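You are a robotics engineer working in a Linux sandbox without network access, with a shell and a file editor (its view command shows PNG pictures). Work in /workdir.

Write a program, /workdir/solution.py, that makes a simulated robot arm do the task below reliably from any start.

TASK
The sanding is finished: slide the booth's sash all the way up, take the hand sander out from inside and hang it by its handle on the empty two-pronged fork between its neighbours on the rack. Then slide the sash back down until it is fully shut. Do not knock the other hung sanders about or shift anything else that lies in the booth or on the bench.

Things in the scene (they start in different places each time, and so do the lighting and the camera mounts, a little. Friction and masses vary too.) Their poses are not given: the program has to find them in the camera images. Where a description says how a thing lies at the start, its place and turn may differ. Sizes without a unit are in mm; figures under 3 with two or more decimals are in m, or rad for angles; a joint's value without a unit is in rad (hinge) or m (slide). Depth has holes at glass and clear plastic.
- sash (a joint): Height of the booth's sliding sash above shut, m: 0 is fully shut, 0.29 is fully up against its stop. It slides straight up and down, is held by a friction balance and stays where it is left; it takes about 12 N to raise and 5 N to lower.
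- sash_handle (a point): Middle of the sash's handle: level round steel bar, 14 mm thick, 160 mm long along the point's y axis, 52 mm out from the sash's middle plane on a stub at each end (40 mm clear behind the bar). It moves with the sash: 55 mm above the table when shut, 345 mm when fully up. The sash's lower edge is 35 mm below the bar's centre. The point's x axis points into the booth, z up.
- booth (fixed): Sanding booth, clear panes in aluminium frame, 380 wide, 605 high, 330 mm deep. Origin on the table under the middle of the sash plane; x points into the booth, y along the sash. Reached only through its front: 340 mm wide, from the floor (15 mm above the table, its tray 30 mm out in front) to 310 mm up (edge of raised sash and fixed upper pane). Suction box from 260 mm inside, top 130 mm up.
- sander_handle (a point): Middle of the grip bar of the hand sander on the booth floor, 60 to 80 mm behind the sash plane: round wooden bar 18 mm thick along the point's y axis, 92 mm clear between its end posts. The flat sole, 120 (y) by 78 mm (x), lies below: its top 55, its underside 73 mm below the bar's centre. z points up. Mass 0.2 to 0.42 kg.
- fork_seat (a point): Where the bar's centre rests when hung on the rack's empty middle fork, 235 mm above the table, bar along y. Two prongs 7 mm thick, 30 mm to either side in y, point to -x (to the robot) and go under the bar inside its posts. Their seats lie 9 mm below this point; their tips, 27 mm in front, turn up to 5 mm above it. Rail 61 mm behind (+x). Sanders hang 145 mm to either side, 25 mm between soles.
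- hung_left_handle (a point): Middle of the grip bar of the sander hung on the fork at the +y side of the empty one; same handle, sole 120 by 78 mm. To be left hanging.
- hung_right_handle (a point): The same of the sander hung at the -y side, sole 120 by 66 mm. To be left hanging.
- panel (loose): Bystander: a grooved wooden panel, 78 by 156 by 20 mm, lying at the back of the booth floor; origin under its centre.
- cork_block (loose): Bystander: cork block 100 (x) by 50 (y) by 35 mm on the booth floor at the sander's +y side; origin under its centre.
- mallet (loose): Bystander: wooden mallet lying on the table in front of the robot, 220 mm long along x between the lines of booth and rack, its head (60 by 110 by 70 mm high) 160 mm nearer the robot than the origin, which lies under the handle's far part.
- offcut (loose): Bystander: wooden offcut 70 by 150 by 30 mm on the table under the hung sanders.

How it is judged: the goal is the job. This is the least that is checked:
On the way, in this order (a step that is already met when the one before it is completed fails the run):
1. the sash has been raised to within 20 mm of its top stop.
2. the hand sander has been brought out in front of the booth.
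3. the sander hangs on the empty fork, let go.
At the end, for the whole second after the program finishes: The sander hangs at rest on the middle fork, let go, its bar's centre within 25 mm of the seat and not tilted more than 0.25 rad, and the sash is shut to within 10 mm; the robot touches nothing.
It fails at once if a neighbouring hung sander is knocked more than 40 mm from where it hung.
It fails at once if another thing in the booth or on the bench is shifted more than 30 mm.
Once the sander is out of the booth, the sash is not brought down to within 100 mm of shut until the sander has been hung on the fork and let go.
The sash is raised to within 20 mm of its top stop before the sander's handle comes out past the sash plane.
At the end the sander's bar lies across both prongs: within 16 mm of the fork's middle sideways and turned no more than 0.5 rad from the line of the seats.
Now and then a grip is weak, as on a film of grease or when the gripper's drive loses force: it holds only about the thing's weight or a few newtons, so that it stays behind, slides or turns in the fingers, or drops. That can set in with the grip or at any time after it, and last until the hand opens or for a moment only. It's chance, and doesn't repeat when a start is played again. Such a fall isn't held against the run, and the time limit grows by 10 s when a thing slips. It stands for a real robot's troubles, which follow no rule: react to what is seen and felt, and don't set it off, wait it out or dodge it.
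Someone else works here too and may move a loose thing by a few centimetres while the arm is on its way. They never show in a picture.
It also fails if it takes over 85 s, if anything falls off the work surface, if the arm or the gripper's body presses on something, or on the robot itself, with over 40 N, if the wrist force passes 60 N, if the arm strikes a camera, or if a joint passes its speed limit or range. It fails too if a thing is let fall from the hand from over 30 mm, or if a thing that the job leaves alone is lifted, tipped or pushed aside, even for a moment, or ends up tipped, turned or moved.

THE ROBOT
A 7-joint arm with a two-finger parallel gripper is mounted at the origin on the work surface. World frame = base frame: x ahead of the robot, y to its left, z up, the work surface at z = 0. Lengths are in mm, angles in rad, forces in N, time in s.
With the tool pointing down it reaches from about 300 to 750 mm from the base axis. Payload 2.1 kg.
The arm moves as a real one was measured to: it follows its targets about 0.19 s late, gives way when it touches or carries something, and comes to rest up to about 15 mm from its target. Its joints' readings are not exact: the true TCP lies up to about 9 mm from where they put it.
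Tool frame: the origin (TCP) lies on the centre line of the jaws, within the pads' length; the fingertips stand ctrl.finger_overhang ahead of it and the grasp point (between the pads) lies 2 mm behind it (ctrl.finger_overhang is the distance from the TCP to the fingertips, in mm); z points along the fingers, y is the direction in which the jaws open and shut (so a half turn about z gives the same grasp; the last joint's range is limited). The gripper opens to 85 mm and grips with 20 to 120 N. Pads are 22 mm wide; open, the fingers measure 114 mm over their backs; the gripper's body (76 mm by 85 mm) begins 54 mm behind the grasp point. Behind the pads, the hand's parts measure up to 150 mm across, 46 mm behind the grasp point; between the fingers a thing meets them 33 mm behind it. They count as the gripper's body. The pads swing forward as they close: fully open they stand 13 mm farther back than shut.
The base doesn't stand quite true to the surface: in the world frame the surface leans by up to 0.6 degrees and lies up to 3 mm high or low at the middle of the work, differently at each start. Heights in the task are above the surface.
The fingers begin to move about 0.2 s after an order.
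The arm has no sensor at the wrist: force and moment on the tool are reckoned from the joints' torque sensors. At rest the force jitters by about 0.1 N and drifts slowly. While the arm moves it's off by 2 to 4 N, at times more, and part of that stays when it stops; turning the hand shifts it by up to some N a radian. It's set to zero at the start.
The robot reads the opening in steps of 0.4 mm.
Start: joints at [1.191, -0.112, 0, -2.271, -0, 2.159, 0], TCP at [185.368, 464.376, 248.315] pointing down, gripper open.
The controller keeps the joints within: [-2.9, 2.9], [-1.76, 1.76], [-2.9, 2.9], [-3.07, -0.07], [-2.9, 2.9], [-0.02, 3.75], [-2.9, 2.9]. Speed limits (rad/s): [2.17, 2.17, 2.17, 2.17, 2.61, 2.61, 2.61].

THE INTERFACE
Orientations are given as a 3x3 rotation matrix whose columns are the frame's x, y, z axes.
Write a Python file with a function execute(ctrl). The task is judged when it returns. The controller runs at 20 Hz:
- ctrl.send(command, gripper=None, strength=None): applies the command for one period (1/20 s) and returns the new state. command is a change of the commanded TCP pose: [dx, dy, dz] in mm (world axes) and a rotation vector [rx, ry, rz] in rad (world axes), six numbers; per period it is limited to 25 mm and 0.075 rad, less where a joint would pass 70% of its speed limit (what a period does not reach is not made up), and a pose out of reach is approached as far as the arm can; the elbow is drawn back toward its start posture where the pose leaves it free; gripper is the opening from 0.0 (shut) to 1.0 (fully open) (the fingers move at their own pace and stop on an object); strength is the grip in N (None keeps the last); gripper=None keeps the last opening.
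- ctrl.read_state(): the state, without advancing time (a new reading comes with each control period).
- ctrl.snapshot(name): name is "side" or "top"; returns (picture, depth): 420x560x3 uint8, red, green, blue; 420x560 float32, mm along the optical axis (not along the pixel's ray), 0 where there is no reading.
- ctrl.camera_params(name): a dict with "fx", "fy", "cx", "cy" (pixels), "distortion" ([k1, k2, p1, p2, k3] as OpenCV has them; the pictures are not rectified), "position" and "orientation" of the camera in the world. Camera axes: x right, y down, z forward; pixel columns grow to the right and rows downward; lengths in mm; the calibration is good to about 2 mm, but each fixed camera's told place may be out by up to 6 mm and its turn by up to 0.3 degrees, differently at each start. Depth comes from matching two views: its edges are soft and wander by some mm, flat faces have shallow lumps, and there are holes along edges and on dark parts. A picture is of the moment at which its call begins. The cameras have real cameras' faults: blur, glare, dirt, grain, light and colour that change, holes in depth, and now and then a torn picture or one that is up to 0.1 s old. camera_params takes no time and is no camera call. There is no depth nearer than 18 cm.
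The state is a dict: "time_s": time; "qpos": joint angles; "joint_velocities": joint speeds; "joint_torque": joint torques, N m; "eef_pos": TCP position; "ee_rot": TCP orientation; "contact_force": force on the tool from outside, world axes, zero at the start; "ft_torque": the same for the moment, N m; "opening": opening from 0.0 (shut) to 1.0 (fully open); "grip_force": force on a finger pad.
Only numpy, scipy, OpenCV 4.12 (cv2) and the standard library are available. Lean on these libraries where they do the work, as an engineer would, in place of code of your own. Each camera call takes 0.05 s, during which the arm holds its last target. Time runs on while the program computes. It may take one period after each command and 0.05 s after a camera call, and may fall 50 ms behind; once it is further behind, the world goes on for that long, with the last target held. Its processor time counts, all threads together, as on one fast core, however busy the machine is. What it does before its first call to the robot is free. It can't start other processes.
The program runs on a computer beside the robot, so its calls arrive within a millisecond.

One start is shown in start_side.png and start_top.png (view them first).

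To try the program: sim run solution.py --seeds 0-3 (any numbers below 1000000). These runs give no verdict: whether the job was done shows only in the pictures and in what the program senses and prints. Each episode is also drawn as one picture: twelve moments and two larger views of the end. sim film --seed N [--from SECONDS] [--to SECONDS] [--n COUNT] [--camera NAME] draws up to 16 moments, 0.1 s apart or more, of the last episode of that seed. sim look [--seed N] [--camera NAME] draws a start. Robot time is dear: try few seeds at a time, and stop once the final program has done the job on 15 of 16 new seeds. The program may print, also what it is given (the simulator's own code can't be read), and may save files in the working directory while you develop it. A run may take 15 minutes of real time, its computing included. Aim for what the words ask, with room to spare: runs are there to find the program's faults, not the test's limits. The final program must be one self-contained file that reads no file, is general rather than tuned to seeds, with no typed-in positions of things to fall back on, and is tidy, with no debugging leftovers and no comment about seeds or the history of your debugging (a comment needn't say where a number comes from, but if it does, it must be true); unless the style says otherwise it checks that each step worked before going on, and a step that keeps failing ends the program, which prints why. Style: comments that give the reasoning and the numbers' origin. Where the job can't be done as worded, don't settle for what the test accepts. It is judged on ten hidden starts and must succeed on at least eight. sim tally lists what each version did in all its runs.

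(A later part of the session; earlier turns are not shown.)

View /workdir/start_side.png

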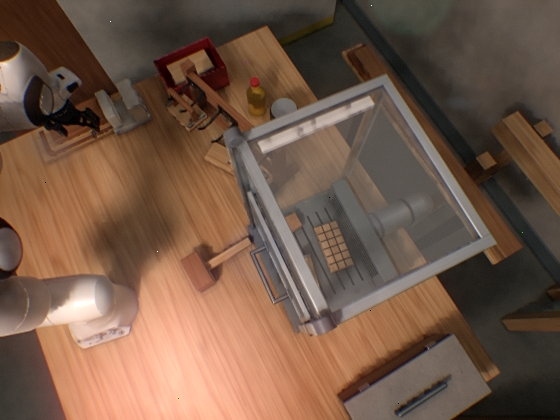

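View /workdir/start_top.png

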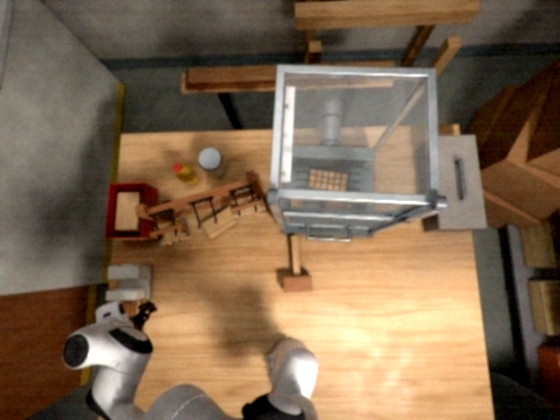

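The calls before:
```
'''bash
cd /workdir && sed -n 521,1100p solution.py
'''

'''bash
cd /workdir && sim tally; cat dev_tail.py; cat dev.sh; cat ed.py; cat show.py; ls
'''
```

```text
def square_on(yaw, pitch):
    """Hand orientation square to a level bar turned by yaw, pitched forward about that bar."""
    return turn("z", yaw) @ turn("y", -pitch) @ [[0, -1, 0], [-1, 0, 0], [0, 0, -1]]


class Arm:
    """Follows paths in the table frame, and corrects for sag and friction while it moves freely."""

    def __init__(self, ctrl, plane):
        self.ctrl = ctrl
        self.to_world, self.table_origin = table_pose(plane)
        self.read(ctrl.read_state())
        self.goal = self.pose
        self.trail = np.tile(self.p, (len(RESPONSE), 1))  # the latest goals, newest first
        self.error = np.zeros(3)
        self.owed = np.zeros(3)  # travel asked for but not yet sent, m
        self.sent_rot = self.rot  # the controller's target orientation

    def read(self, state):
        self.state = state
        # Orientations stay in world axes: the table's lean is too small to matter for them.
        self.p, self.rot = (state["eef_pos"] - self.table_origin) @ self.to_world, state["ee_rot"]
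        self.pose = self.p, self.rot
        self.force = state["contact_force"] @ self.to_world
        self.gap = 85 * state["opening"]

    def dropped(self):
        return self.gap < EMPTY_GAP

    def slipping(self):
        """The hand is empty, or the pads' force has fallen far below what was ordered."""
        return self.dropped() or self.state["grip_force"] < 0.6 * GRIP_FORCE

    def joint_step(self, twist, straighten):
        """Joint step for a twist (m, rad) by weighted, damped least squares, and the twist it really makes.

        The work lies around a singularity (joint 2 near 0 with joint 6 near pi), where
        0.03 rad of sideways tilt was seen to swing joint 5 by 0.8 rad. So that tilt alone
        is let give way, to calm joints and to keeping joints 3 and 5 straight.
        """
        q = self.state["qpos"] + LAG * self.state["joint_velocities"]  # about where the controller's target is
        jac = jacobian(q)
        sideways = np.r_[0, 0, 0, np.cross(turn("z", azimuth(self.p))[:, 1], self.goal[1][:, 2])]
        weight = np.eye(6) - (1 - 1e-4) * np.outer(sideways, sideways) / (sideways @ sideways)
        # These two weights were chosen on a kinematic model of the controller.
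        bend = 1e-6 * straighten * np.exp(-(q[1] ** 2 + (q[5] - np.pi) ** 2) / 0.4 ** 2) * np.array([0, 0, 1, 0, 1, 0, 0])
        step = np.linalg.solve(jac.T @ weight @ jac + np.diag(5e-6 + bend), jac.T @ weight @ twist - bend * q)
        return step, jac @ step

    def step(self, pose, hold=SOFT, **gripper):
        """One period toward a pose, with feedback on the error beyond the arm's normal lag."""
        error = np.clip(RESPONSE @ self.trail - self.p, -8, 8)
        # At speed the error is mostly that of the lag's model, and is not to be summed up.
        pace = np.linalg.norm(self.trail[0] - self.trail[5]) / (5 * DT)
        feedback = hold * (GAIN_P * (error - self.error) + GAIN_I / (1 + pace / 50) * error)
        self.owed += (pose[0] - self.goal[0] + feedback) / 1000
        self.goal, self.error = pose, error
        self.trail = np.vstack([pose[0], self.trail[:-1]])
        # The controller drops what exceeds its limits for a period; here it is kept for the next.
        step, twist = self.joint_step(np.r_[self.owed, turn_between(self.sent_rot, pose[1])], True)
        twist /= max(1, np.max(abs(step) / JOINT_SPEEDS) / DT / 0.6, np.linalg.norm(twist[3:]) / 0.07)
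        self.owed -= twist[:3]
        self.sent_rot = turned(twist[3:], self.sent_rot)
        self.read(self.ctrl.send(np.r_[self.to_world @ twist[:3] * 1000, twist[3:]], **gripper))

    def follow(self, poses, speed, until=None, hold=FREE, limit=None):
        """Go through the poses. False if until() came true or the force changed by limit on the way.

        The force's zero moves by up to 16 N as the hand turns, so limits are on changes.
        Orientations are blended relative to the direction from the base, so that a hand
        which leans outward at both ends does so all the way.
        """
        poses = [self.goal] + list(poses)
        places = np.array([p for p, _ in poses])
        rots = [turn("z", -azimuth(p)) @ rot for p, rot in poses]
        spins = [turn_between(a, b) for a, b in zip(rots, rots[1:])]
        # 300 mm per rad keeps the fastest turn under the controller's 0.075 rad per period.
        lengths = np.maximum(np.linalg.norm(np.diff(places, axis=0), axis=1), 300 * np.linalg.norm(spins, axis=1)) + 1e-6
        marks = np.r_[0, np.cumsum(lengths)]

        def pose_at(s):
            i = min(np.searchsorted(marks, s, side="right") - 1, len(spins) - 1)
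            share = (s - marks[i]) / lengths[i]
            p = places[i] + share * (places[i + 1] - places[i])
            return p, turn("z", azimuth(p)) @ turned(share * spins[i], rots[i])

        s, v, force = 0.0, 0.0, self.force
        while s < marks[-1]:
            # 900 mm/s^2 to speed up; braking at 500 limits the soft arm's overshoot.
            v = min(speed, v + 900 * DT, np.sqrt(2 * 500 * (marks[-1] - s)) + 5)
            # Keep the joints to half their top speed.
            p, rot = pose_at(min(s + v * DT, marks[-1]))
            step = self.joint_step(np.r_[(p - self.goal[0]) / 1000, turn_between(self.goal[1], rot)], False)[0]
            v /= np.clip(np.max(abs(step) / JOINT_SPEEDS) / DT / 0.5, 1, 4)
            s = min(s + v * DT, marks[-1])
            self.step(pose_at(s), hold)
            if (until and until()) or (limit and np.linalg.norm(self.force - force) > limit):
                return False
        return True

    def settle(self, tolerance=2.0, timeout=1.0, limit=12.0):
        """Wait until the hand is at rest at the goal, or something holds it back."""
        force = self.force
        for _ in range(round(timeout / DT)):
            before, askew = self.p, turn_between(self.sent_rot, self.rot)
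            if np.linalg.norm(self.state["joint_velocities"]) < 0.15 and np.linalg.norm(askew) > 0.04:
                self.sent_rot = turned(0.1 * askew, self.sent_rot)  # more than friction explains
            self.step(self.goal, FREE)
            there = np.linalg.norm(self.p - self.goal[0]) < tolerance and np.linalg.norm(self.p - before) < tolerance / 4
            if there or np.linalg.norm(self.force - force) > limit:
                return

    def wait(self, seconds, hold=SOFT):
        for _ in range(round(seconds / DT)):
            self.step(self.goal, hold)

    def relax(self, hold=SOFT, keep=0.0):
        """Stop pressing: on the axes that are not held, make the place where the hand is (plus keep) the goal."""
        p = np.where(hold, self.goal[0], self.p) + keep
        self.follow([(p, self.goal[1])], FAST, hold=hold)
        self.trail[:], self.error = p, np.clip(p - self.p, -8, 8)

    def start_opening(self, gap):
        self.step(self.goal, gripper=gap / 85)

    def open(self, gap, hold=SOFT):
        self.start_opening(gap)
        for _ in range(30):
            if self.gap > gap - 4:
                return
            self.step(self.goal, hold)

    def grip(self):
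        """Close until the fingers stand still; True if there is something between them."""
        self.step(self.goal, gripper=0.0, strength=GRIP_FORCE)
        self.wait(0.25)  # the fingers start 0.2 s late
        gaps = []
        while len(gaps) < 4 or (gaps[-4] - gaps[-1] > 0.5 and len(gaps) < 40):
            self.step(self.goal)
            gaps.append(self.gap)
        return not self.dropped()

    def stall_detector(self):
        """A test, to be called each period, for a hand that has not moved up or down for 0.3 s."""
        heights = []

        def stalled():
            heights.append(self.p[2])
            return len(heights) > 7 and np.ptp(heights[-6:]) < 1.0
        return stalled


# ---------------------------------------------------------------- the job

class Job:
    def __init__(self, ctrl):
        self.scene = Scene(ctrl)
        self.arm = Arm(ctrl, self.scene.plane)
        self.booth, self.rack = self.scene.booth, self.scene.rack
        self.overhang = ctrl.finger_overhang
        self.side = np.sign(self.booth.origin[1])
        # The hand crosses between booth and rack along this x, 110 mm in front of both.
        self.lane = min(420, *(frame.table([-110, y, 0])[0] for frame in (self.booth, self.rack)
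                               for y in (0, -200 * np.sign(frame.origin[1]))))
        # What the arm reads minus what the cameras say, as far as gripping the sash shows it.
        self.offset = np.zeros(3)
        self.left_at = None  # where the hand last let go of the sander, or lost it

    def say(self, text):
        print("%5.1f s: %s" % (self.arm.state["time_s"], text))

    def run(self):
        self.move_sash(SASH_UP_Z)
        self.hang_sander()
        self.move_sash(SASH_SHUT_Z)

    def look(self):
        self.arm.settle(4.0, 0.7)
        self.scene.look()
        self.arm.wait(DT)  # for a reading that goes with the pictures

    def lane_to(self, p, height, yaw=0.0, lean=np.radians(15)):
        """Poses on the lane between the hand and p."""
        start = self.arm.goal[0][1]
        ys = [y for y in (-150, 0, 150) if min(start, p[1]) + 50 < y < max(start, p[1]) - 50]
        lean = min(lean, most_lean([self.lane, 0, height]) - 0.08)  # spare, for moving fast
        return [leaning([self.lane, y, height], yaw, lean) for y in sorted(ys, reverse=bool(start > p[1]))]

    def before_booth(self, z, lean=np.radians(15)):
        """A pose clear of the sash handle, far enough to the side not to be cramped against the base."""
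        p = self.booth.table([-135, 0, z])
        outward = max(0, np.sqrt(max(0, 400 ** 2 - p[0] ** 2)) - abs(p[1]))
        return leaning(self.booth.table([-135, self.side * outward, z]), self.booth.yaw, lean)

    def backed_off(self, distance):
        """The hand drawn back along its fingers, leaning less where the joints need that."""
        p, rot = self.arm.goal
        return within_reach(p - distance * rot[:, 2], rot)

    # ------------------------------------------------------------ sash

    def move_sash(self, target):
        """Slide the sash to the stop at the target height of its handle."""
        height = self.scene.sash_height()
        for _ in range(5):
            stalled = self.slide_sash(height, target)
            self.look()
            height = self.scene.sash_height()
            self.say("the sash is %.0f mm above shut" % (height - SASH_SHUT_Z))
            # Depth is good to about 3 mm here; a stall with the bar in hand adds confidence.
            if abs(height - target) < (6 if stalled else 3.5):
                return
        raise Failure("the sash will not go to its stop")

    def slide_sash(self, height, target):
        """Grip the handle, slide it until it stalls, let go and back off. True if it stalled in the hand."""
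        arm = self.arm
        bar = self.booth.table([SASH_BAR_X, 0, height]) + self.offset
        # Pitched 30 degrees the half-open hand stays some 15 mm off the pane.
        lean = np.arctan(np.tan(np.radians(30)) / np.cos(azimuth(bar) - self.booth.yaw))
        lean = min(lean, *(most_lean([*bar[:2], z]) for z in np.linspace(height, target - 25, 6)))
        rot = leaning(bar, self.booth.yaw, lean)[1]
        grasp = bar + GRIP_DEPTH * rot[:, 2]
        ready = leaning(bar - 55 * rot[:, 2], self.booth.yaw, lean)

        arm.start_opening(44)
        route = self.lane_to(bar, max(230, height))
        if route or abs(arm.p[2] - ready[0][2]) > 40 or np.linalg.norm(arm.p - ready[0]) > 80:
            route.append(self.before_booth(max(ready[0][2] + 30, 150)))
        arm.follow(route + [ready], FAST)
        arm.settle(4.0)
        if arm.follow([(grasp, rot)], MEDIUM / 2, limit=15):
            arm.settle(limit=8)
        else:
            arm.relax()

        stalled = False
        before = arm.p
        if arm.grip():
            arm.relax()
            self.offset = self.offset + rot[:, 1] * (rot[:, 1] @ (arm.p - before))
            # The arm gives some 30 mm under the sash's 12 N, so the goal has to run ahead of the stop.
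            way = np.sign(target - 200)
            end = arm.p + UP * (target - height + (15 if way > 0 else -3))
            if arm.follow([(end, rot)], MEDIUM, arm.dropped, hold=SOFT, limit=35):
                stall = arm.stall_detector()
                stalled = not arm.follow([(end + way * 60 * UP, rot)], SLOW, lambda: stall() or arm.dropped(), hold=SOFT, limit=25)
            stalled = stalled and not arm.dropped()
            arm.relax(keep=way * 10 * UP)  # a few N stay on, lest the hand drag the sash off its stop
        arm.open(44)
        arm.follow([self.backed_off(55)], MEDIUM)
        arm.follow([self.before_booth(max(arm.goal[0][2] - 20, 140))], FAST)
        return stalled

    # ------------------------------------------------------------ sander

    def hang_sander(self):
        """Work the sander from wherever it is toward the fork until it is seen hanging there."""
        arm = self.arm
        where = "booth"
        for _ in range(10):
            where, place, rot = self.locate(where)
            if where == "fork":
                off = self.rack.local(place) - SEAT_Z * UP
                self.say("the sander hangs %s mm from the seat" % np.round(off))
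                if abs(off[1]) < 14 and np.hypot(off[0], off[2]) < 15 and rot[2, 2] > np.cos(0.18):
                    return
                where = self.rehang(place)
            elif rot[2, 2] < np.cos(0.7):
                self.say("the sander lies on its side")
                where = self.stand_up(place, rot)
            else:
                hand = self.square_grasp(place, rot)
                cramped = self.lean_needed(place) > outward_lean(place, hand) + 0.05
                if where == "booth" or cramped or rot[2, 2] < np.cos(0.2):
                    where = self.fetch(place, rot)
                else:
                    where = self.pick_and_hang(place, hand)
        raise Failure("the sander could not be got onto the fork")

    def locate(self, hint):
        """Where the sander is ("fork", "table" or "booth"), its place and its orientation."""
        arm, scene = self.arm, self.scene
        if hint == "booth":
            low = self.before_booth(170, np.radians(22))
            arm.start_opening(44)
            arm.follow(self.lane_to(low[0], 230) + [low], FAST)
        for _ in range(3):
            self.look()
            if hint == "fork":
                place, rot, score = scene.sander_at_rack(self.rack.table(SEAT_Z * UP), self.rack.rot)
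                if score > GOOD_FIT:
                    return "fork", place, rot
            fit = self.left_at is not None and scene.sander_on_table(self.left_at, arm.pose)
            if fit:
                return "booth" if self.is_at_booth(fit[0]) else "table", fit[0], fit[1]
            if hint == "booth":
                return ("booth", *scene.sander_in_booth())
            # The arm may be hiding it: go to the other side.
            aside = leaning([self.lane - 20, -200 * np.sign(arm.p[1]), 280], 0.0, np.radians(10))
            arm.follow([leaning([min(arm.p[0], self.lane), arm.p[1], 280], 0.0, np.radians(10))], FAST)
            arm.follow(self.lane_to(aside[0], 280) + [aside], FAST)
        raise Failure("the sander is nowhere to be seen")

    def is_at_booth(self, place):
        x, y, _ = self.booth.local(place)
        return x > -60 and abs(y) < 190

    def lean_needed(self, place):
        """The outward lean with which the hand at place passes under the raised sash handle and the rack's load."""
        overhangs = [(self.booth, 250, SASH_BAR_X, SASH_UP_Z, SASH_BAR_RADIUS + WRIST_RADIUS + 24),
                     (self.rack, 260, -27, SEAT_Z, WRIST_RADIUS + 15)]
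        if abs(self.rack.local(place)[1]) > 45:
            overhangs.append((self.rack, 260, -39, SEAT_Z - BAR_HEIGHT, 72))  # soles against the open hand
        lean = 0.0
        for frame, half_width, x, z, clearance in overhangs:
            q = frame.local(place)
            if abs(q[1]) < half_width:
                pitch = np.arctan2(q[0] - x, z - q[2]) + np.arcsin(min(1, clearance / np.hypot(q[0] - x, z - q[2])))
                lean = max(lean, np.arctan2(np.sin(pitch), np.cos(pitch) * np.cos(azimuth(place) - frame.yaw)))
        return lean

    def close_on_sander(self, grasp):
        """Go the last stretch to the grasp and grip. True if the hand holds something."""
        arm = self.arm
        if arm.follow([grasp], MEDIUM / 2, limit=12):
            arm.settle(limit=6)
        else:
            arm.relax()
        return arm.grip()

    def let_go(self, gap, hold=SOFT):
        self.left_at = self.arm.p
        self.arm.relax(hold)
        self.arm.open(gap, hold)

    def fetch(self, place, rot):
        """Take the sander from under an overhang and stand it on the table. Returns where to look next."""
        arm = self.arm
        yaw = bar_yaw(rot)
        lean = min(max(self.lean_needed(place), np.radians(20)), most_lean(place))
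        frame, clear = (self.booth, 95) if abs(self.booth.local(place)[1]) < 230 else (self.rack, 130)
        inward, depth = frame.rot[:, 0], max(0, frame.local(place)[0] + clear)
        self.say("fetching the sander from %s" % np.round(place))
        place = place + self.offset

        def out_by(distance, rise):
            return leaning(place - min(distance, depth) * inward + rise * UP, yaw, lean)

        spot = self.free_spot()
        grasp = leaning(place + GRIP_DEPTH * out_by(0, 0)[1][:, 2], yaw, lean)
        arm.start_opening(68)  # wider, and the lower finger would meet the sole
        arm.follow(self.lane_to(place, 230) + [out_by(depth, 65), out_by(85, 45), out_by(35, 36)], MEDIUM * 1.3)
        arm.settle(5.0)
        held = touched = self.close_on_sander(grasp)
        if held:
            held = arm.follow([out_by(10, 18), out_by(80, 32), out_by(depth, 48)], MEDIUM, arm.slipping, limit=25)
        if not held:
            self.say("the sander is not held")
            if not arm.dropped():  # weak or blocked: put it back down where it is
                floor = FLOOR_Z if self.is_at_booth(arm.p + 10 * inward) else 0.0
                arm.follow([(np.r_[arm.p[:2], floor + BAR_HEIGHT - GRIP_DEPTH], arm.goal[1])], MEDIUM, limit=10)
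                arm.wait(0.2)
            self.scene.expect_in_booth(arm.p if touched else None)
            was_in_booth = self.is_at_booth(arm.p)
            self.let_go(68)
            arm.follow([self.backed_off(45), out_by(depth + 20, 85)], MEDIUM)
            return "booth" if was_in_booth else "table"
        # Turning with the base keeps the sander about level under a hand that leans outward.
        above = leaning(spot + 130 * UP, yaw + azimuth(spot) - azimuth(place), min(lean, most_lean(spot + 60 * UP)))
        return self.set_down(above, grasp[1].T @ rot)

    def free_spot(self):
        """A place on the table in front of the booth, toward its outer side, where the arm is not cramped."""
        for y in (260, 290, 320, 350, 230):
            spot = self.booth.table([-110, self.side * y - self.booth.origin[1], 0])
            if self.scene.is_free(spot, 95):
                return spot
        return self.booth.table([-110, self.side * 260 - self.booth.origin[1], 0])

    def set_down(self, above, in_hand):
        """Carry the sander to a pose, lower it onto the table and let go. in_hand is its orientation in the hand."""
        arm = self.arm
        if not arm.follow(self.lane_to(above[0], 180) + [above], MEDIUM * 1.3, arm.slipping):
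            return self.put_down_here()
        touch = np.r_[above[0][:2], -(SOLE_CORNERS @ (above[1] @ in_hand).T)[:, 2].min() - GRIP_DEPTH]
        arm.follow([(touch + 15 * UP, above[1])], MEDIUM, arm.dropped, limit=12)
        # Aiming 20 mm too low covers the error of height and the sag; the soft arm presses with a few N.
        arm.follow([(touch - 20 * UP, above[1])], SLOW, arm.stall_detector(), hold=LEVEL, limit=7)
        arm.wait(0.1)
        self.let_go(68)
        arm.follow([self.backed_off(50)], MEDIUM)
        p = arm.goal[0] + 45 * UP
        arm.follow([leaning(p, bar_yaw(above[1] @ in_hand), np.radians(28))], FAST)
        return "table"

    @staticmethod
    def square_grasp(place, rot):
        """Hand orientation square to a standing sander's bar. Some pitch lets the cameras see past the hand."""
        askew = (bar_yaw(rot) - azimuth(place) + 1.1) % np.pi - 1.1  # see leaning()
        return square_on(azimuth(place) + askew, min(np.radians(20) * max(np.cos(askew), 0) ** 2, most_lean(place)))

    def pick_and_hang(self, place, hand):
        """Grip the standing sander in the middle of its bar and take it to the fork."""
        arm = self.arm
        self.say("picking the sander up at %s" % np.round(place))
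        place = place - arm.rot @ self.scene.hand_error(arm.pose)
        yaw, pitch = np.arctan2(hand[0, 0], -hand[1, 0]), np.arccos(min(1, -hand[2, 2]))
        ready = place - 45 * hand[:, 2]
        route = self.lane_to(place, 230)
        if np.linalg.norm((arm.p - ready)[:2]) > 60 or np.linalg.norm(turn_between(arm.rot, hand)) > 0.6:
            route.append(within_reach(ready + 60 * UP, hand))
        arm.start_opening(68)
        arm.follow(route + [within_reach(ready, hand)], FAST)
        arm.settle(4.0)
        if not self.close_on_sander((place + GRIP_DEPTH * hand[:, 2], hand)):
            return self.lost("table")
        in_hand = arm.rot.T @ turn("z", yaw)

        # Carried low, a sander that slips is likely to land on its sole; at 170 mm the sole
        # passes over the mallet and the hand is still clear of the hung sanders.
        hand_at_rack = square_on(self.rack.yaw, pitch)
        front = self.rack.table([-95, 0, 170])
        route = [within_reach(arm.goal[0] + 45 * UP, hand), leaning(np.r_[arm.goal[0][:2], 160], yaw, pitch)]
        route += self.lane_to(front, 170, 0.0, pitch) + [within_reach(front, hand_at_rack)]
        if not arm.follow(route, FAST, arm.slipping):
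            return self.put_down_here()
        return self.hang(hand_at_rack, in_hand)

    def put_down_here(self):
        """The grip is failing over the table: get the sander down before it falls, beside anything in the way."""
        arm = self.arm
        if not arm.dropped():
            self.say("the grip is weak")
            spots = arm.p * LEVEL + np.outer([0, 40, -40, 80, -80, 120, -120, 160, -160], [0, np.sign(arm.goal[0][1] - arm.p[1] + 1e-9), 0])
            spot = next((p for p in spots if self.scene.was_free(p, 85)), spots[0])
            route = [within_reach(spot + arm.p[2] * UP, arm.rot), within_reach(spot + (BAR_HEIGHT - GRIP_DEPTH) * UP, arm.rot)]
            arm.follow(route, FAST, arm.dropped, limit=12)
            arm.wait(0.3)
        return self.lost("table")

    def lost(self, hint):
        """The hand has lost the sander or put it down: open it and get it out of the cameras' way."""
        self.say("the sander is not held")
        arm = self.arm
        self.let_go(44)
        arm.follow([self.backed_off(60)], MEDIUM)
        self.clear_view()
        return hint

    def clear_view(self):
        """Draw the hand up and back to the lane, leaning, so that the cameras see what is under it."""
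        x, y, z = self.arm.goal[0]
        p = np.array([min(x, self.lane), y, max(z, 230)])
        self.arm.follow([leaning(p, azimuth(p), np.radians(22))], FAST)

    def hang(self, hand, in_hand):
        """Measure the held sander in front of the fork, set it on the prongs and let go.

        in_hand is the sander's orientation in the hand when it was gripped.
        """
        arm, rack, scene = self.arm, self.rack, self.scene
        bar = -GRIP_DEPTH * UP  # its centre in the hand

        def bar_at(x, rise):
            return rack.table([x, 0, SEAT_Z + rise]) - hand @ bar, hand

        for _ in range(2):
            if arm.follow([bar_at(-85, FORK_LIFT)], FAST, arm.slipping):
                self.look()
            if arm.slipping():
                return self.put_down_here()
            fingers = scene.hand_error(arm.pose, scene.rack_shifts)
            place, rot, score = scene.sander_at_rack(arm.p + arm.rot @ (fingers - GRIP_DEPTH * UP), arm.rot @ in_hand)
            bar, askew = (place - arm.p) @ arm.rot, turn_between(rot, rack.rot)
            self.say("the bar sits %s mm from the TCP, turned %.2f rad" % (np.round(bar - fingers), np.linalg.norm(askew)))
            # The fingers and the sander's posts each have some 13 mm of room beside the prongs.
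            if score < GOOD_FIT or abs(bar[0] - fingers[0]) > 16 or np.linalg.norm(askew) > 0.35:
                break
            in_hand = arm.rot.T @ rot
            hand = turned(askew, arm.rot) if np.linalg.norm(askew) > 0.1 else hand  # less does no harm
            bar[0] += 0.35 * (fingers[0] - bar[0])  # share the room between the two
            arm.follow([bar_at(-65, FORK_LIFT)], MEDIUM, arm.slipping)
            arm.settle(4.0, 0.6)
            if arm.slipping():
                return self.put_down_here()
            # From here on the fork is the nearest safe place, however weak the grip.
            if arm.follow([bar_at(0, FORK_LIFT)], MEDIUM * 0.7, arm.dropped, limit=12):
                return self.lower_onto_fork(bar_at(0, -14))
            if arm.dropped():
                return self.lost("fork")
            self.say("the sander met something on the way in")
        self.say("that grip will not do for the fork")
        arm.follow([within_reach(rack.table([-110, 0, 180]), hand)], FAST, arm.slipping)
        return self.set_down(within_reach(self.free_spot() + 160 * UP, hand), in_hand)

    def lower_onto_fork(self, below_seat):
        arm, rack = self.arm, self.rack
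        arm.settle(3.0, 0.6, limit=6)
        # Aiming below the seat takes the sander's weight off the soft arm.
        arm.follow([below_seat], SLOW, arm.stall_detector(), hold=LEVEL, limit=7)
        arm.wait(0.2, LEVEL)
        self.let_go(44, LEVEL)
        arm.follow([self.backed_off(50)], MEDIUM)
        arm.follow([leaning(rack.table([-120, 0, SEAT_Z + 70]), rack.yaw, np.radians(20))], FAST)
        return "fork"

    def rehang(self, place):
        """Take a badly hung sander off the fork, fingers between the prongs, and hang it again."""
        arm, rack = self.arm, self.rack
        hand = square_on(rack.yaw, np.radians(20))
        x, y, z = rack.local(place)
        grasp = rack.table([x, np.clip(y, -6, 6), z]) + GRIP_DEPTH * hand[:, 2]
        grasp -= arm.rot @ self.scene.hand_error(arm.pose, self.scene.rack_shifts)
        arm.follow([(grasp - 55 * hand[:, 2], hand)], FAST)
        arm.settle(4.0)
        if not self.close_on_sander((grasp, hand)):
            return self.lost("fork")
        in_hand = arm.rot.T @ rack.rot
        raised = grasp + UP * max(8, SEAT_Z + FORK_LIFT - z)
        arm.follow([(raised, hand)], MEDIUM / 2, arm.dropped, limit=15)
        arm.settle(4.0)
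        if arm.dropped() or not arm.follow([(raised - (85 + x) * rack.rot[:, 0], hand)], MEDIUM, arm.dropped, limit=15):
            return self.lost("fork")
        return self.hang(hand, in_hand)

    def stand_up(self, place, rot):
        """Tip a toppled sander back onto its sole by pushing the sole's upper edge with shut fingers."""
        arm = self.arm
        way = -rot[:, 2] * LEVEL / np.hypot(*rot[:2, 2])  # from the bar toward the sole
        body, corners = place + SAMPLES[:len(NORMALS)] @ rot.T, place + SOLE_CORNERS @ rot.T
        corners = corners[np.argsort(corners[:, 2])]
        pivot, height = corners[:2].mean(axis=0), corners[2:, 2].mean() - 20
        # Start behind all that reaches up to the fingertips; stop with the sole 35 degrees past
        # upright, well over its balance (the sole is 18 mm thick, half a finger 11 mm).
        start = ((body[body[:, 2] > height - 6] - pivot) @ way).min() - 27
        end = (height - pivot[2]) * np.tan(np.radians(35)) - 18 - 11
        lean = max(self.lean_needed(pivot * LEVEL + height * UP), np.radians(5))
        pivot = pivot - arm.rot @ self.scene.hand_error(arm.pose) * LEVEL

        def tips_at(along, rise):
            p = pivot * LEVEL + along * way + (height + rise) * UP
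            p, hand = leaning(p, azimuth(way) - np.pi / 2, lean)
            return p - self.overhang * hand[:, 2], hand

        arm.start_opening(0)
        arm.follow(self.lane_to(place, 230) + [tips_at(start, 90)], FAST)
        if arm.follow([tips_at(start, 0)], MEDIUM, limit=10):
            arm.settle(4.0, limit=6)
            arm.follow([tips_at(end, 0)], SLOW * 1.5, limit=12)
            arm.settle(4.0, limit=6)
        self.left_at = arm.p
        arm.follow([self.backed_off(70)], MEDIUM)
        self.clear_view()
        return "booth" if self.is_at_booth(place + 60 * way) else "table"


def execute(ctrl):
    try:
        Job(ctrl).run()
    except Failure as reason:
        print("Stopped:", reason)
```

```text
version 1, grab.py: 6 runs, on seeds 0-5; peak wrist force 0 N, highest fall 0 mm, largest shift of a thing to be left alone 0 mm
version 2, grab.py: 12 runs, on seeds 6-17; peak wrist force 0 N, highest fall 0 mm, largest shift of a thing to be left alone 0 mm
version 3, exp1.py: 4 runs, on seeds 0-3; peak wrist force 26 N, highest fall 0 mm, largest shift of a thing to be left alone 0 mm
version 4, probe.py: 1 runs, on seeds 1; peak wrist force 1 N, highest fall 0 mm, largest shift of a thing to be left alone 0 mm
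version 5, dev.py: 3 runs, on seeds 0-2; peak wrist force 27 N, highest fall 0 mm, largest shift of a thing to be left alone 0 mm
version 6, dev.py: 3 runs, on seeds 0-2; peak wrist force 28 N, highest fall 0 mm, largest shift of a thing to be left alone 0 mm
version 7, dev.py: 2 runs, on seeds 1-2; peak wrist force 28 N, highest fall 0 mm, largest shift of a thing to be left alone 0 mm
version 8, dev.py: 4 runs, on seeds 1-4; peak wrist force 46 N, highest fall 10 mm, largest shift of a thing to be left alone 17 mm
version 9, dev.py: 3 runs, on seeds 2-4; peak wrist force 29 N, highest fall 1 mm, largest shift of a thing to be left alone 0 mm
version 10, probe.py: 1 runs, on seeds 2; peak wrist force 2 N, highest fall 0 mm, largest shift of a thing to be left alone 0 mm
version 11, probe.py: 1 runs, on seeds 5; peak wrist force 2 N, highest fall 0 mm, largest shift of a thing to be left alone 0 mm
version 12, dev.py: 6 runs, on seeds 5-10; peak wrist force 26 N, highest fall 0 mm, largest shift of a thing to be left alone 0 mm
The program as it stands hasn't run.

# ---- development wrapper: logs
import pickle,sys,traceback
_exec=execute
def execute(ctrl):
    np.set_printoptions(precision=2,suppress=True,linewidth=200)
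    log=[];shots=[]
    class P:
        def send(s,d,**k):
            st=ctrl.send(d,**k); f=sys._getframe(1); a=f.f_locals['self']; nm=[]
            while f and f.f_code.co_name!='run': nm.append('%s:%d'%(f.f_code.co_name,f.f_lineno)); f=f.f_back
            log.append((nm,a.goal,st,a.p,k)); return st
        finger_overhang=ctrl.finger_overhang; read_state=staticmethod(ctrl.read_state); camera_params=staticmethod(ctrl.camera_params)
        def snapshot(s,n): return ctrl.snapshot(n)
    f=Scene.sander_at_rack; g=Scene.sander_on_table
    def f2(s,*a): r=f(s,*a); print('       rack fit',s.rack.local(r[0]),turn_between(s.rack.rot,r[1]),round(float(r[2]))); return r
    def g2(s,*a): r=g(s,*a); print('       table fit',r and (r[0],Rotation.from_matrix(r[1]).as_rotvec(),round(float(r[2])))); return r
    Scene.sander_at_rack=f2; Scene.sander_on_table=g2
    cap=Camera.capture
    def cap2(s): cap(s); shots.append((s.name,ctrl.read_state(),s.image,(s.depth*8).astype(np.uint16)))
    Camera.capture=cap2
    j=None
    try:
        j=Job(P()); print('booth',j.booth.origin,'rack',j.rack.origin)
        if 'HOOK' in globals(): HOOK(j)
        j.run()
    except Failure as e: print('Stopped:',e)
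    except Exception: traceback.print_exc(file=sys.stdout)
    Q=np.array([l[2]['qpos'] for l in log]); print('offset',j.offset,'qmin',Q.min(0),'qmax',Q.max(0))
    pickle.dump(dict(log=log,shots=shots,par={c.name:(c.matrix,c.position,c.rot) for c in j.scene.cams},B=(*j.booth.origin[:2],j.booth.yaw),K=(*j.rack.origin[:2],j.rack.yaw),plane=j.scene.plane,shifts=j.scene.rack_shifts),open('data/r_%d.pkl'%round(j.booth.origin[0]*10+0),'wb')); print('file',round(j.booth.origin[0]*10))
cat solution.py dev_tail.py $2 > dev.py; sim run dev.py --seeds $1
s=open('solution.py').read()
def rep(a,b):
    global s
    assert s.count(a)==1,(a,s.count(a))
    s=s.replace(a,b)
def between(a,b,new):
    global s
    i=s.index(a); j=s.index(b,i); s=s[:i]+new+s[j:]
def save(): open('solution.py','w').write(s)
import pickle,sys,numpy as np
from solution import *
np.set_printoptions(precision=1,suppress=True,linewidth=220)
o=pickle.load(open(f'data/r_{sys.argv[1]}.pkl','rb')); F=Frame(*o[sys.argv[5] if len(sys.argv)>5 else 'K'])
for nm,g,s,p,k in [l for l in o['log'] if float(sys.argv[2])<l[2]['time_s']<float(sys.argv[3])][::int(sys.argv[4])]:
    print('%.2f'%s['time_s'],'%-34s'%' '.join(nm[1:3]),F.local(p),'e',p-g[0],'r',100*turn_between(g[1],s['ee_rot']),'F',s['contact_force'],'gap %.1f %.0f'%(85*s['opening'],s['grip_force']))
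data
dev.py
dev.sh
dev_tail.py
ed.py
exp1.py
exp1_body.py
fake.py
grab.py
handv.py
handv2.py
he.py
id2.py
id3.py
id4.py
id5.py
id6.py
id7.py
ident.py
kin.py
m2.py
m3.py
mock.py
ov.py
p_head.py
p_see.py
pics
plan.py
probe.py
probe_body.py
reach.py
sect.py
show.py
solution.py
start_side.png
start_top.png
t1.py
t2.py
t4.py
v2.py
v3.py
vis.py
```

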